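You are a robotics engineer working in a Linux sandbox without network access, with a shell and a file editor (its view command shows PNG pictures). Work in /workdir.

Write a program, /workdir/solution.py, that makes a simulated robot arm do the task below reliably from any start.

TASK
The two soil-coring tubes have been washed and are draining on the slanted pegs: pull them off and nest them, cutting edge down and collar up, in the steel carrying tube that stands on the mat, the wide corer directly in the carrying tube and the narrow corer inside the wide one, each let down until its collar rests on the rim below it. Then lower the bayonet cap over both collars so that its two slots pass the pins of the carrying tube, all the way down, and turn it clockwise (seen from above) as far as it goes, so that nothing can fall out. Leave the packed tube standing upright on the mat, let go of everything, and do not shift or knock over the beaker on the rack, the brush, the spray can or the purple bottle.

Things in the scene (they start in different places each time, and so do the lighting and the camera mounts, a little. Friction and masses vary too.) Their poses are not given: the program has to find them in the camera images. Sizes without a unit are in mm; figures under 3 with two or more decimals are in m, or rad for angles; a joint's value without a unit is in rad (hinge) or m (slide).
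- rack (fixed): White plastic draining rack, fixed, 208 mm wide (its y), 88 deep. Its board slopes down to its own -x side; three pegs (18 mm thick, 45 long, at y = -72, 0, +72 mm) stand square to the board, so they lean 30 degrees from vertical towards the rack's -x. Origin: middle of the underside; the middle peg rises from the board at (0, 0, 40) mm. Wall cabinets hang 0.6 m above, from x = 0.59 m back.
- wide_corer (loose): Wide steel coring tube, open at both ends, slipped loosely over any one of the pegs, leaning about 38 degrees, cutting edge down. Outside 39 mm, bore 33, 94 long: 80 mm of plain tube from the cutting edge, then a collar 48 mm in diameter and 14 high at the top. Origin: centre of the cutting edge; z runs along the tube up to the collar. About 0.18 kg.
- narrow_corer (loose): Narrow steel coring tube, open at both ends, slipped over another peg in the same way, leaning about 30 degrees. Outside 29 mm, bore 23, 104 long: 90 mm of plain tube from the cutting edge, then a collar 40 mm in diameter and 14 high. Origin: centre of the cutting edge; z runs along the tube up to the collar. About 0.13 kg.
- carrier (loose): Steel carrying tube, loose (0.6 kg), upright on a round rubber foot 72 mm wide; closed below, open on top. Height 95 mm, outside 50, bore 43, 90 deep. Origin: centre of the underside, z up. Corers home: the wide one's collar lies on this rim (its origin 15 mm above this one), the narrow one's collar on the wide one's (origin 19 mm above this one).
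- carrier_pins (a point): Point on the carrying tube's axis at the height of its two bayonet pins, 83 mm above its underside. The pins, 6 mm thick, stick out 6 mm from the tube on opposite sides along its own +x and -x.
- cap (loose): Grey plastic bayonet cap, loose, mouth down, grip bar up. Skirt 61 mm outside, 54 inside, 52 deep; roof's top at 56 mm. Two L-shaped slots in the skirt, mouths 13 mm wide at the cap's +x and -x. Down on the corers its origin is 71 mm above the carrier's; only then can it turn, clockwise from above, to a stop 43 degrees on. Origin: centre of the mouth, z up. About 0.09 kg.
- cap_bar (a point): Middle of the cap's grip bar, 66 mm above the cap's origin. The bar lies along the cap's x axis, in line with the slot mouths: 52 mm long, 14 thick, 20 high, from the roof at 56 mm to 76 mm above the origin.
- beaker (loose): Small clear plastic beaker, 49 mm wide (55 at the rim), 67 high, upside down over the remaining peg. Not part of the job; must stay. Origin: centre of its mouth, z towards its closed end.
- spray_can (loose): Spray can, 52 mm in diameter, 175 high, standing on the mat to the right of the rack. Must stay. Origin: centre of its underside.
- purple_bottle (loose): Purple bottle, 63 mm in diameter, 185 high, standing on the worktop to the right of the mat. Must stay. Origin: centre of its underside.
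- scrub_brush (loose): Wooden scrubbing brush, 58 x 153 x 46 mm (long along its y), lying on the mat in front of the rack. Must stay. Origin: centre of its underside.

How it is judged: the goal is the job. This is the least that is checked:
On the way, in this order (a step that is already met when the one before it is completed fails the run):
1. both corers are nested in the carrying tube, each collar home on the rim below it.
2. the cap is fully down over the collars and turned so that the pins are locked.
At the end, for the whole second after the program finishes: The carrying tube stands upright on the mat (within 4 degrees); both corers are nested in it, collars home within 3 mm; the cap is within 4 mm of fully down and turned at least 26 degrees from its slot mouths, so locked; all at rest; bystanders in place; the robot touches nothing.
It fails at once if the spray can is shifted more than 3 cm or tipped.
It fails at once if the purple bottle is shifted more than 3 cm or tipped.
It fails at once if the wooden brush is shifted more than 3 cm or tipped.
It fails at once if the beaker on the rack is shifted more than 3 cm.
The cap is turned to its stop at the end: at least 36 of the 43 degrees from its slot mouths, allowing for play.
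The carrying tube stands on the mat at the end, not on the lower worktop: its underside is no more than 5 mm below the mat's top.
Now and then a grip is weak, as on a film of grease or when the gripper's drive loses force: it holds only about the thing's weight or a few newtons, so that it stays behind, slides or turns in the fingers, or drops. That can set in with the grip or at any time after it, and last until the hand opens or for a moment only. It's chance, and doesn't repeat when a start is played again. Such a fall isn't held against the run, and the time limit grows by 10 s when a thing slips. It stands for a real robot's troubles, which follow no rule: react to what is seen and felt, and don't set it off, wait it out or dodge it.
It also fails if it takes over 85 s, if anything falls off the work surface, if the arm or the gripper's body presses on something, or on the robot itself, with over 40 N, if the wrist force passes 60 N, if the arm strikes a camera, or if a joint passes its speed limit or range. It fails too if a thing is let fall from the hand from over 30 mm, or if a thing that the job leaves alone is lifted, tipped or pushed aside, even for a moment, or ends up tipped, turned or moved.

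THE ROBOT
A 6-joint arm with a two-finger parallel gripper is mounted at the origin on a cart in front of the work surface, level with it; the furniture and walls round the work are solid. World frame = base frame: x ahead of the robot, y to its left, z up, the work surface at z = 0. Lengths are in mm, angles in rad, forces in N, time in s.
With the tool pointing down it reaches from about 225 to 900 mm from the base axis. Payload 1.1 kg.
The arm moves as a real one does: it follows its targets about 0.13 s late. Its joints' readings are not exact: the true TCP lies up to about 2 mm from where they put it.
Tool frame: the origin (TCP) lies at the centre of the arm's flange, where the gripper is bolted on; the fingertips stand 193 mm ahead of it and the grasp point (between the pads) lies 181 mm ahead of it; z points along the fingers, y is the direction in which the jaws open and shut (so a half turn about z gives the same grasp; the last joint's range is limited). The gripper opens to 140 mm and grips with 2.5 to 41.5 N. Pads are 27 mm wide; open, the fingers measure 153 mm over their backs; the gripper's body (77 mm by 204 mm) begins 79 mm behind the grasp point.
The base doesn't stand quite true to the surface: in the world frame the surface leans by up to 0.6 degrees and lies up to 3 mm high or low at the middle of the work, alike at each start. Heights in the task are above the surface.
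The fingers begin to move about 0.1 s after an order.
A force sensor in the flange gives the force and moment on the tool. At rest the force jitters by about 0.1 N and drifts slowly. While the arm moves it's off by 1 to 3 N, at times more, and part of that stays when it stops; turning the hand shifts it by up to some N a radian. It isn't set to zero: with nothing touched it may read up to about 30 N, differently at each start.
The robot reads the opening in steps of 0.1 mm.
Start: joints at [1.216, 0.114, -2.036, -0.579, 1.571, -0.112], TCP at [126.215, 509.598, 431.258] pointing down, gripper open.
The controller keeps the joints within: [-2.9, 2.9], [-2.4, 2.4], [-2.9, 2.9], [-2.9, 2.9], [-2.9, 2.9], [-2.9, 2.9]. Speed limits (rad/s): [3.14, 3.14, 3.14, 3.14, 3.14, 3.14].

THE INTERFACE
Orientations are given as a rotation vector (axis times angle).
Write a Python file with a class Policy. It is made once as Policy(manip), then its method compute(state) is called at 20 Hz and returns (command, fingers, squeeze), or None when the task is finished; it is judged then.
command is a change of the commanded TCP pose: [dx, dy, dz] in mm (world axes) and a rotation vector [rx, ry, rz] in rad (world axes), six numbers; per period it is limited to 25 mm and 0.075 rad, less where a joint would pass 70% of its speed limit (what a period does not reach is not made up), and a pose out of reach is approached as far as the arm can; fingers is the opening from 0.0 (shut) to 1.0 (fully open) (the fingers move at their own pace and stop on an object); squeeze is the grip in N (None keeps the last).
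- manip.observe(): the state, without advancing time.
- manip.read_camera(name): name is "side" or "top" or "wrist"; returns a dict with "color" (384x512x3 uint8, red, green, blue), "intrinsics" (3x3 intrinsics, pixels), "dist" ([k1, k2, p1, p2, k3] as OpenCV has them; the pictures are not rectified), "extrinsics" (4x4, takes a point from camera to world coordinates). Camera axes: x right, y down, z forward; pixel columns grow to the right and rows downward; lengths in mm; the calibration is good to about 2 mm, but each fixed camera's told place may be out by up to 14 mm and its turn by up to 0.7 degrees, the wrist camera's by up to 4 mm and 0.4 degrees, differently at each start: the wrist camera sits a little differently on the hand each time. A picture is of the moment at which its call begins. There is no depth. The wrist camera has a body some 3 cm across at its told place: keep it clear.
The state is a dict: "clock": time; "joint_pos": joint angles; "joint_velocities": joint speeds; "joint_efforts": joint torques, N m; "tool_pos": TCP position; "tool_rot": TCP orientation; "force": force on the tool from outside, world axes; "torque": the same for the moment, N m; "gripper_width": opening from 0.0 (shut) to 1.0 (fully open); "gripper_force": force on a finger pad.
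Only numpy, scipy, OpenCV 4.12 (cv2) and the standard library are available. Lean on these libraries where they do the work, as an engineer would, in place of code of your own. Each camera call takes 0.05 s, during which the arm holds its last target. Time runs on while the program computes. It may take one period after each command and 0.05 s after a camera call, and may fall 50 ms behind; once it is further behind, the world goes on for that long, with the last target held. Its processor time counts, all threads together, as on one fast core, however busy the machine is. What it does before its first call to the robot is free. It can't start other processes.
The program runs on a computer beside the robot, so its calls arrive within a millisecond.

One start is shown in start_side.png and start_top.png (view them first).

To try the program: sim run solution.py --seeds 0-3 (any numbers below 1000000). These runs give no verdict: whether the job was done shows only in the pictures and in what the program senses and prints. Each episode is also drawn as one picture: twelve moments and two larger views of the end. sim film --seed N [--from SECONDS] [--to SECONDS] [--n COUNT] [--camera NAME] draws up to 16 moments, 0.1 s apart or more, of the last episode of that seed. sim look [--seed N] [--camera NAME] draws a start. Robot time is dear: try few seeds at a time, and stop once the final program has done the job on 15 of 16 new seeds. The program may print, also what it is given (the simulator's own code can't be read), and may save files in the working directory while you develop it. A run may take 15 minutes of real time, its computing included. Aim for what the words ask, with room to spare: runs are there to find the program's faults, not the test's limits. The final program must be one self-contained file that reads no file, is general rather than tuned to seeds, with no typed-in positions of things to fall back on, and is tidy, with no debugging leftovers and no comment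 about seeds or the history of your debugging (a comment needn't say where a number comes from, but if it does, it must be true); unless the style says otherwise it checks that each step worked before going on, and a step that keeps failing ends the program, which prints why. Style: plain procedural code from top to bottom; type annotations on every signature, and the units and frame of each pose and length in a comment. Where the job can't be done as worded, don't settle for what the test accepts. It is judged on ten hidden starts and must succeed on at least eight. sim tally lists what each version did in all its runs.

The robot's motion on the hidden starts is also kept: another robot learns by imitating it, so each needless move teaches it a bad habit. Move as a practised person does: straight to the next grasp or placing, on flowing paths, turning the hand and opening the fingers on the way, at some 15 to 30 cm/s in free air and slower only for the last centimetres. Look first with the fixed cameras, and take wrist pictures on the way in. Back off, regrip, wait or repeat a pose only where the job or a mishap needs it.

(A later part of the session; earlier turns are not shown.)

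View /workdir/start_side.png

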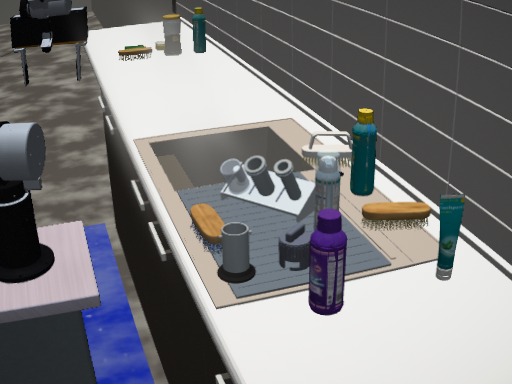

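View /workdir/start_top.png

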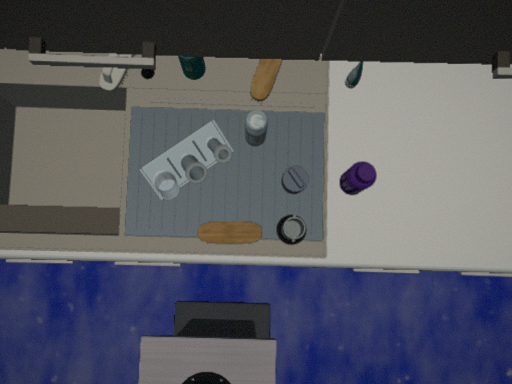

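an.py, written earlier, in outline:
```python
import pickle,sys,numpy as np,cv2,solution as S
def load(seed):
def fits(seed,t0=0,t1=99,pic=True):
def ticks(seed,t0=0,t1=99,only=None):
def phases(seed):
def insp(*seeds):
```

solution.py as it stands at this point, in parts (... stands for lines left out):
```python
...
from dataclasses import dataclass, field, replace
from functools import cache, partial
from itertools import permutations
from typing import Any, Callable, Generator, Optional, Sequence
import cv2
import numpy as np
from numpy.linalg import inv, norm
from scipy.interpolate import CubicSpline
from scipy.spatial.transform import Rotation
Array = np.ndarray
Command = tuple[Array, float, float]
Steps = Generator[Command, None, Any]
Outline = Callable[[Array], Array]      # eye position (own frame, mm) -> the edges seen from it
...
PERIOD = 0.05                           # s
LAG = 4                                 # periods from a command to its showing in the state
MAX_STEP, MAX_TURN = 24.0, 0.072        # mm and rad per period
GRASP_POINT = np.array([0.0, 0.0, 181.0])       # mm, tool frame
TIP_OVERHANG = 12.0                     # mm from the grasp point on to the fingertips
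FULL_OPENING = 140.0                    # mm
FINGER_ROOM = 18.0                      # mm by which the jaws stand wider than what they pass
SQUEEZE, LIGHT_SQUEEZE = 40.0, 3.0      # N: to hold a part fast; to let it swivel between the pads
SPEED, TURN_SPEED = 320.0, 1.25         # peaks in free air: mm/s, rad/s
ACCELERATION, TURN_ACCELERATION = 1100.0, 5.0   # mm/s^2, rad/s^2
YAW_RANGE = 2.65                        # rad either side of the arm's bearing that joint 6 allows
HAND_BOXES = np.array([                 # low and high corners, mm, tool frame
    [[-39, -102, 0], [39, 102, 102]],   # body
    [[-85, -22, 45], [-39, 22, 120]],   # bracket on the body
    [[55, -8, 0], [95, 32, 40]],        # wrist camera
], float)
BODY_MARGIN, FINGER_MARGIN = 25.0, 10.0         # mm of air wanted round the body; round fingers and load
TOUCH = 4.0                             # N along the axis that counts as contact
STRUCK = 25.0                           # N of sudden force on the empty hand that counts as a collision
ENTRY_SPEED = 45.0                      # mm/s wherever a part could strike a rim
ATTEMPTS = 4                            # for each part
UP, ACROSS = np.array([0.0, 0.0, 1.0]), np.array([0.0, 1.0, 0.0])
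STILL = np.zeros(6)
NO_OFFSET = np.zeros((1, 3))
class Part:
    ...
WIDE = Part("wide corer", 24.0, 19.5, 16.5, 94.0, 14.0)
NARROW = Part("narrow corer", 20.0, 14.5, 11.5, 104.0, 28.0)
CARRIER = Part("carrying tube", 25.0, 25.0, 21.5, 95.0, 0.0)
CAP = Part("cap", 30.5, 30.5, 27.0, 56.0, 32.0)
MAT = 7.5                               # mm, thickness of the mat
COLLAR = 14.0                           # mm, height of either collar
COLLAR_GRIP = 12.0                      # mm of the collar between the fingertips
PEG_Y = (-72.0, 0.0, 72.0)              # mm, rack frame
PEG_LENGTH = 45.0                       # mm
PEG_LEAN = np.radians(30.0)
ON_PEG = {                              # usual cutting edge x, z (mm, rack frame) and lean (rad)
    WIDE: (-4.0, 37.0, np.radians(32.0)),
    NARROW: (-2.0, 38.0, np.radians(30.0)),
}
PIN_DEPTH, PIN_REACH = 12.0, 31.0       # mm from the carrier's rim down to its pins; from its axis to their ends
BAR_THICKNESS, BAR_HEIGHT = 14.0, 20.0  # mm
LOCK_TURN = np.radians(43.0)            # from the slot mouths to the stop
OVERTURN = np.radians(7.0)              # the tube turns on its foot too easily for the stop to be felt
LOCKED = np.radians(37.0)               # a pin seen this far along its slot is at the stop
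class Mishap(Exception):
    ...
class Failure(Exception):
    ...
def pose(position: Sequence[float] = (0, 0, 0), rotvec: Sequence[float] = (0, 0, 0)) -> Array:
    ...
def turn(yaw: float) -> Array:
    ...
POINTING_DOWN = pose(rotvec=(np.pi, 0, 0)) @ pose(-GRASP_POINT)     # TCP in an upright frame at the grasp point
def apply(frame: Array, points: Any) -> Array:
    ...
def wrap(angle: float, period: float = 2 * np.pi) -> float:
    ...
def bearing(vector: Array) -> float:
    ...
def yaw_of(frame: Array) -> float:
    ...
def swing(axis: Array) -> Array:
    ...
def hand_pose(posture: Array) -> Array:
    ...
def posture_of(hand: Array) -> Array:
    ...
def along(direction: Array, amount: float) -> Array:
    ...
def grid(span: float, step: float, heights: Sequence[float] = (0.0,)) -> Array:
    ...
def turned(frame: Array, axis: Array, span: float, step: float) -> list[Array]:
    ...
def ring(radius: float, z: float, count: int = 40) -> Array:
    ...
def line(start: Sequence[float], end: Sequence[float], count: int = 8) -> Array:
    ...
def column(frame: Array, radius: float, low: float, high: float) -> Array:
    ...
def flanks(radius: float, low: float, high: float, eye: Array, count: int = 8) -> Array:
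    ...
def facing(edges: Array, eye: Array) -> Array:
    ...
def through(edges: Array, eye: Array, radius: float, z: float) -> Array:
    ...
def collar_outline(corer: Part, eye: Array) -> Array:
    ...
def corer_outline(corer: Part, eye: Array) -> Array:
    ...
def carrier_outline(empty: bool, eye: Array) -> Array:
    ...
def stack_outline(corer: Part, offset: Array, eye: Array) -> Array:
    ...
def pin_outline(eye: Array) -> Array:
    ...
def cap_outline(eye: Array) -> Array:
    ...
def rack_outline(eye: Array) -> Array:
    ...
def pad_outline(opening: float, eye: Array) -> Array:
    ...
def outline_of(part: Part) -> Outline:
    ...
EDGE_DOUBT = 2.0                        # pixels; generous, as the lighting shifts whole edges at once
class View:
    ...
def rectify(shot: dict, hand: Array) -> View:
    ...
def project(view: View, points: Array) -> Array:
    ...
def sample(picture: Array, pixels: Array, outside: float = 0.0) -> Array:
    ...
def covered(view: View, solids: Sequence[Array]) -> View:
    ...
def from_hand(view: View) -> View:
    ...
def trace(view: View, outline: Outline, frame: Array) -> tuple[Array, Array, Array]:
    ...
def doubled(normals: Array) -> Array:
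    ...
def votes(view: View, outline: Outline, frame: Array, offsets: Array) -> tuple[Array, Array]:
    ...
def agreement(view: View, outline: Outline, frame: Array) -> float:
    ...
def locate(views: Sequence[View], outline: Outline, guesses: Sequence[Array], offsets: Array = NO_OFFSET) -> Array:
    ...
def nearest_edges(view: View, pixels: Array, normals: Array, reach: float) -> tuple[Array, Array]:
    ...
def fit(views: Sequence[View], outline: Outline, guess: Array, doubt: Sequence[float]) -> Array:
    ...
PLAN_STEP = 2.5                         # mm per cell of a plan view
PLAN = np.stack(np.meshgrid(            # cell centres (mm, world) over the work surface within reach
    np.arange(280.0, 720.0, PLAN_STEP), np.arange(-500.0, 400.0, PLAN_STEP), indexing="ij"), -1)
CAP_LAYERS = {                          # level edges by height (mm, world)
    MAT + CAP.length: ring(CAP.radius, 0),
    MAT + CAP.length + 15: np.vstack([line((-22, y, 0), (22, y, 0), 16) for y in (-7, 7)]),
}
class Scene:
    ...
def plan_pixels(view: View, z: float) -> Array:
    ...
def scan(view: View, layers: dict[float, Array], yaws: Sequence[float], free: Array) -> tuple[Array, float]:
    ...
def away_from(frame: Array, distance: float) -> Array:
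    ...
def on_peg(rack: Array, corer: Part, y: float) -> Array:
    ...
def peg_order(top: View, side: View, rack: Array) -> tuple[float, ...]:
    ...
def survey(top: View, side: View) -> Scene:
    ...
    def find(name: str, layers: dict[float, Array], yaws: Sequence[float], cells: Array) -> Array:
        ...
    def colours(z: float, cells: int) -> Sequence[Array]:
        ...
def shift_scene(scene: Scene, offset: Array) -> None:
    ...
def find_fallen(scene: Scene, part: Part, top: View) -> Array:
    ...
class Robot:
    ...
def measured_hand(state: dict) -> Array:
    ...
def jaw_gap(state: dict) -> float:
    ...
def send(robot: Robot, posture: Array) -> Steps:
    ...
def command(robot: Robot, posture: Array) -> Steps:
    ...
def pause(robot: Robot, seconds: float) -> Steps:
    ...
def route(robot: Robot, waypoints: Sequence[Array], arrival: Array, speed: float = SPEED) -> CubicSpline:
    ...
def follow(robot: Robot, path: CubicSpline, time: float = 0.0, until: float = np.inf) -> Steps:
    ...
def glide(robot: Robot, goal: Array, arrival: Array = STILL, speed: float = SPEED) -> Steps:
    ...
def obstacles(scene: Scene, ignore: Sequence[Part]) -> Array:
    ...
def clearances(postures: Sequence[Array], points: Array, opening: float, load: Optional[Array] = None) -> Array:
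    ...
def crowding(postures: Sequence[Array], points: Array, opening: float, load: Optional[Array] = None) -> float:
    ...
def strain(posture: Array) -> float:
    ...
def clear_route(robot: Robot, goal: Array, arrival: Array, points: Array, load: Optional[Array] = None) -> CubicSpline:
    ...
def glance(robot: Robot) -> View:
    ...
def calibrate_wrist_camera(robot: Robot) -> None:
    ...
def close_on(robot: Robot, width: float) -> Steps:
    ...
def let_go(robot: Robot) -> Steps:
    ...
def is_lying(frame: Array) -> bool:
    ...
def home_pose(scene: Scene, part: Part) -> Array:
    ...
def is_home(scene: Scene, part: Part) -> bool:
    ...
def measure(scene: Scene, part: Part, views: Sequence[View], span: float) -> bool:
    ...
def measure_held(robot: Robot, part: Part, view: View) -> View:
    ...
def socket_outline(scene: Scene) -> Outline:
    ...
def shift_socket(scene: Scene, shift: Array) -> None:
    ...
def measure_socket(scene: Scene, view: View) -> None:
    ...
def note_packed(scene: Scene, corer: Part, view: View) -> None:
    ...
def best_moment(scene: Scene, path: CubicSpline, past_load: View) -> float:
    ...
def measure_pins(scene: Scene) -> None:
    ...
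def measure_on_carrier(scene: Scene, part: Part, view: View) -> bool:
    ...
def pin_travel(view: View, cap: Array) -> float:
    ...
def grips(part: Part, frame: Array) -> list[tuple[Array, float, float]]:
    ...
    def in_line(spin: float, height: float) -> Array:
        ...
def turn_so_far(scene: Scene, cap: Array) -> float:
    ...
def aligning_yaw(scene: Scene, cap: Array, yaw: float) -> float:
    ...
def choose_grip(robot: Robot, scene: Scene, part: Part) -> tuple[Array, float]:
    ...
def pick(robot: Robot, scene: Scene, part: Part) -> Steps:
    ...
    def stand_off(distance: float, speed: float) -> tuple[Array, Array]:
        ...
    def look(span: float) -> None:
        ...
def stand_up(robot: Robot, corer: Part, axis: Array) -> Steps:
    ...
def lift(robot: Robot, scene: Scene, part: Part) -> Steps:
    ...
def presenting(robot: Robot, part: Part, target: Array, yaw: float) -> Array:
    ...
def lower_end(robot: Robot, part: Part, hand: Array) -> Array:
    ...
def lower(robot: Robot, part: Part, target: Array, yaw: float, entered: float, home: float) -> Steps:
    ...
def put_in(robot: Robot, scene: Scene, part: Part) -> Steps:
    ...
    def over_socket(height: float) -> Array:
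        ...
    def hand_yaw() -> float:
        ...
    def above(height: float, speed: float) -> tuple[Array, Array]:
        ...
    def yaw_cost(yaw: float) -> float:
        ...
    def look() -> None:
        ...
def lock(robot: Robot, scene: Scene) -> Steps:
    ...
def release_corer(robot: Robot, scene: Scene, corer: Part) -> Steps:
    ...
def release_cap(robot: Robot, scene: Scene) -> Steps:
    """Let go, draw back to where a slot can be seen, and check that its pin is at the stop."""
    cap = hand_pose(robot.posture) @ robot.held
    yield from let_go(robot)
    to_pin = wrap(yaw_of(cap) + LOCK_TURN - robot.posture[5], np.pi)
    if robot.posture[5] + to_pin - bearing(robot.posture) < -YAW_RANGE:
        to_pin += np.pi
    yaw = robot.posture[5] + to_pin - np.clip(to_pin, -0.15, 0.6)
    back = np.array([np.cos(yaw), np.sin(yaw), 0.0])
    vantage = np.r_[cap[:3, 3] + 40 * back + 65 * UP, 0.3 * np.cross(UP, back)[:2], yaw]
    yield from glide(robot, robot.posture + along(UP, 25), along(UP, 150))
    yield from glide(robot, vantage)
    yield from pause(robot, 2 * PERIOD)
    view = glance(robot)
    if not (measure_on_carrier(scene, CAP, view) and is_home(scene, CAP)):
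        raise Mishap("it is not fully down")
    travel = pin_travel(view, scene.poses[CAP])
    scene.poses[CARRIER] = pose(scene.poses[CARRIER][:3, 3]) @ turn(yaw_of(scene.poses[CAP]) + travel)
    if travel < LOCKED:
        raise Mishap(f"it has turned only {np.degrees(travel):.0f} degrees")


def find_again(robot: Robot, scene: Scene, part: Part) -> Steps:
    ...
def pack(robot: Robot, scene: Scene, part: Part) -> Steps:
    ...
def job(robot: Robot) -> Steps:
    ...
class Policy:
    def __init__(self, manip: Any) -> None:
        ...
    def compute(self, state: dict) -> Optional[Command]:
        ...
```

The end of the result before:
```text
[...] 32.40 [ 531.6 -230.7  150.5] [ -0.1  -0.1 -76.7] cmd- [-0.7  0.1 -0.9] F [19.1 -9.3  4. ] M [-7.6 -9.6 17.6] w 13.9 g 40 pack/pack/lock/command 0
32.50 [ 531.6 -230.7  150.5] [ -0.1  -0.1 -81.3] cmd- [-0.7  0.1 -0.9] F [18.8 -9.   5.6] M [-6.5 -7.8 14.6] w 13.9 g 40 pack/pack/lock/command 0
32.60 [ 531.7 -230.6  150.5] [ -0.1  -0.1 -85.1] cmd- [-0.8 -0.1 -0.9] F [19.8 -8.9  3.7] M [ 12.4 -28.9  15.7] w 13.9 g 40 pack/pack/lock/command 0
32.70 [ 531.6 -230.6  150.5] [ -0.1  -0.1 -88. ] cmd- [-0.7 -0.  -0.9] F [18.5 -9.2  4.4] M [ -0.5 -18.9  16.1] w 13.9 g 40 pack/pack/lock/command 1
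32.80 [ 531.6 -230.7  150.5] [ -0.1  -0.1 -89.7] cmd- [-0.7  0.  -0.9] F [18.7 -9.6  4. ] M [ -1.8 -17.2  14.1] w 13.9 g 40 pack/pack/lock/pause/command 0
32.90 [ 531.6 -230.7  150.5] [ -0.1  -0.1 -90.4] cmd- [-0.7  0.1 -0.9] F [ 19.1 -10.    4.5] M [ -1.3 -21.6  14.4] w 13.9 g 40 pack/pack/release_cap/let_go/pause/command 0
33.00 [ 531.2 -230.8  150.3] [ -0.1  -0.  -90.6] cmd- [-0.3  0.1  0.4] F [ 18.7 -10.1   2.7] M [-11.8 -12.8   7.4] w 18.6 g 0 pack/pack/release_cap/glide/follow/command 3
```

```bash
cd /workdir && python3 - <<'P'
import an,numpy as np,itertools
for s in range(1,21):
    T=[l for l in an.load(s) if l[0]=='tick' and l[3] is not None]
    hold=lambda l:l[3][1]==0 and l[3][2]>30 and any(n in l[4] for n in('lift','put_in','lock'))
    for k,g in itertools.groupby(T,lambda l:hold(l) and l[1]['gripper_force']<25):
        g=list(g)
        if k: print(s,'%.1f-%.1f'%(g[0][1]['clock'],g[-1][1]['clock']),g[0][4][3:6],g[-1][4][3:6],np.round([l[1]['gripper_force'] for l in g[::max(1,len(g)//8)]]),'w',round(g[0][1]['gripper_width']*140,1),round(g[-1][1]['gripper_width']*140,1))
P
```

```text
10 18.0-21.2 ['lift', 'glide', 'follow'] ['put_in', 'lower', 'command'] [19. 12. 12. 12. 12. 12. 12. 12. 12.] w 60.4 60.7
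12 12.1-12.2 ['lift', 'glide', 'follow'] ['lift', 'glide', 'follow'] [20. 17.] w 38.9 39.1
16 5.7-8.9 ['pack', 'lift', 'glide'] ['pack', 'put_in', 'lower'] [2. 2. 2. 2. 2. 2. 2. 2. 2.] w 47.9 47.9
16 13.5-14.6 ['pack', 'lift', 'glide'] ['pack', 'put_in', 'follow'] [2. 2. 2. 2. 2. 2. 2. 2. 2. 2. 2.] w 39.6 39.5
16 29.3-30.7 ['pack', 'lock', 'command'] ['pack', 'lock', 'pause'] [3. 3. 3. 3. 3. 3. 3. 3. 3. 3.] w 14.0 14.1
17 12.9-12.9 ['pack', 'put_in', 'follow'] ['pack', 'put_in', 'follow'] [14.] w 39.1 39.1
17 21.1-21.3 ['pack', 'put_in', 'follow'] ['pack', 'put_in', 'follow'] [0. 0. 0. 0. 0. 0.] w 62.5 59.4
18 6.4-6.6 ['pack', 'put_in', 'follow'] ['pack', 'put_in', 'follow'] [0. 0. 0. 0. 0. 0.] w 49.2 46.0
19 13.0-13.3 ['pack', 'put_in', 'follow'] ['pack', 'put_in', 'follow'] [0. 0. 0. 0. 0. 0.] w 41.3 38.0
19 29.4-29.4 ['pack', 'lift', 'glide'] ['pack', 'lift', 'glide'] [3.] w 39.2 39.2
20 19.6-19.8 ['pack', 'lift', 'glide'] ['pack', 'lift', 'glide'] [13.  4.  3.  3.  0.] w 14.0 8.4
20 28.6-28.7 ['pack', 'put_in', 'lower'] ['pack', 'put_in', 'lower'] [13.  7.  7.] w 14.0 14.0
20 29.1-29.4 ['pack', 'put_in', 'lower'] ['pack', 'put_in', 'lower'] [0. 0. 0. 0. 0. 0. 0.] w 16.2 13.1
```

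```bash
cd /workdir && python3 - <<'P'
s=open('solution.py').read()
a='''        raise Mishap(f"it has turned only {np.degrees(travel):.0f} degrees")
'''
assert s.count(a)==1
s=s.replace(a,a+'''    print(f"packed and locked: the pin stands {np.degrees(travel):.0f} degrees along its slot")
''')
open('solution.py','w').write(s)
import ast,re
t=ast.parse(s)
for n in ast.walk(t):
    if isinstance(n,ast.FunctionDef):
        if n.returns is None or any(x.annotation is None and x.arg!='self' for x in n.args.args): print('ann',n.name)
names=[n.name for n in t.body if isinstance(n,(ast.FunctionDef,ast.ClassDef))]+[x.id for n in t.body if isinstance(n,ast.Assign) for tg in n.targets for x in ast.walk(tg) if isinstance(x,ast.Name)]
print('unused',[n for n in names if len(re.findall(r'\b'+n+r'\b',s))<2])
print([(i+1,len(l)) for i,l in enumerate(s.splitlines()) if len(l)>120], len(s.splitlines()), re.findall(r'(?i)seed|debug',s))
P
python3 -m pyflakes solution.py 2>&1 | head; awk 'length>120' solution.py
```

```text
unused ['Policy']
[(568, 121), (829, 122), (1000, 123), (1094, 124)] 1241 []
    score, found = max(options + [(agreement(top, outline_of(part), before) - 0.05, before)], key=lambda entry: entry[0])
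        swung = [frame for leaning in turned(guess, np.cross(jaws, UP), 2, 2) for frame in turned(leaning, jaws, 18, 1.5)]
    """Swing a corer that lies along an axis (world) up about its cutting edge, held so lightly that it ends up hanging."""
        return crowding([seated], points, robot.grip_width + FINGER_ROOM) + strain(seated) + 2 * abs(yaw - robot.posture[5])
```

```bash
cd /workdir && python3 - <<'P'
s=open('solution.py').read()
def rep(a,b):
    global s
    assert s.count(a)==1,(s.count(a),a)
    s=s.replace(a,b)
rep('''    score, found = max(options + [(agreement(top, outline_of(part), before) - 0.05, before)], key=lambda entry: entry[0])
''','''    options.append((agreement(top, outline_of(part), before) - 0.05, before))
    score, found = max(options, key=lambda option: option[0])
''')
rep('''        swung = [frame for leaning in turned(guess, np.cross(jaws, UP), 2, 2) for frame in turned(leaning, jaws, 18, 1.5)]
''','''        swung = [frame for askew in turned(guess, np.cross(jaws, UP), 2, 2) for frame in turned(askew, jaws, 18, 1.5)]
''')
rep('''"""Swing a corer that lies along an axis (world) up about its cutting edge, held so lightly that it ends up hanging."""''',
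'''"""Raise a corer that lies along an axis (world) about its cutting edge, held so lightly that it swivels."""''')
rep('''        return crowding([seated], points, robot.grip_width + FINGER_ROOM) + strain(seated) + 2 * abs(yaw - robot.posture[5])
''','''        cut = crowding([seated], points, robot.grip_width + FINGER_ROOM)
        return cut + strain(seated) + 2 * abs(yaw - robot.posture[5])
''')
open('solution.py','w').write(s)
P
sim run solution.py --seeds 100-107 2>&1 | grep -v 'printed:' | sed 's/(forces smoothed.*limit)//'
```

```text
seed 100: ran (28.97 s, 0.78 s of it while the program computed)
  peaks : {'wrist_N': 9.56, 'joint_speed': 0.42}
    cap: it slipped out of the fingers
    packed and locked: the pin stands 42 degrees along its slot
seed 101: ran (26.13 s, 0.83 s of it while the program computed)
  peaks : {'wrist_N': 7.67, 'joint_speed': 0.48}
    packed and locked: the pin stands 41 degrees along its slot
seed 102: ran (33.12 s, 0.77 s of it while the program computed)
  peaks : {'wrist_N': 15.26, 'joint_speed': 0.47}
    narrow corer: stopped 90 mm short of home, lining up again
    narrow corer: stopped 90 mm short of home, lining up again
    narrow corer: stopped 90 mm short of home, lining up again
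    narrow corer: stopped 83 mm short of home, lining up again
    packed and locked: the pin stands 46 degrees along its slot
seed 103: ran (26.24 s, 0.74 s of it while the program computed)
  peaks : {'wrist_N': 9.34, 'joint_speed': 0.38}
    packed and locked: the pin stands 43 degrees along its slot
seed 104: ran (26.58 s, 0.68 s of it while the program computed)
  peaks : {'wrist_N': 7.05, 'joint_speed': 0.41}
    packed and locked: the pin stands 41 degrees along its slot
seed 105: ran (26.04 s, 0.74 s of it while the program computed)
  peaks : {'wrist_N': 9.86, 'joint_speed': 0.4}
    packed and locked: the pin stands 41 degrees along its slot
seed 106: ran (27.56 s, 0.66 s of it while the program computed)
  peaks : {'wrist_N': 8.93, 'joint_speed': 0.38}
    packed and locked: the pin stands 43 degrees along its slot
seed 107: ran (27.32 s, 0.62 s of it while the program computed)
  peaks : {'wrist_N': 7.91, 'joint_speed': 0.41}
    packed and locked: the pin stands 41 degrees along its slot
seed 100 drawn, picture: /workdir/pics/film_106_100.png
seed 101 drawn, picture: /workdir/pics/film_106_101.png
seed 102 drawn, picture: /workdir/pics/film_106_102.png
seed 103 drawn, picture: /workdir/pics/film_106_103.png
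seed 104 drawn, picture: /workdir/pics/film_106_104.png
seed 105 drawn, picture: /workdir/pics/film_106_105.png
seed 106 drawn, picture: /workdir/pics/film_106_106.png
seed 107 drawn, picture: /workdir/pics/film_106_107.png
8 run
```

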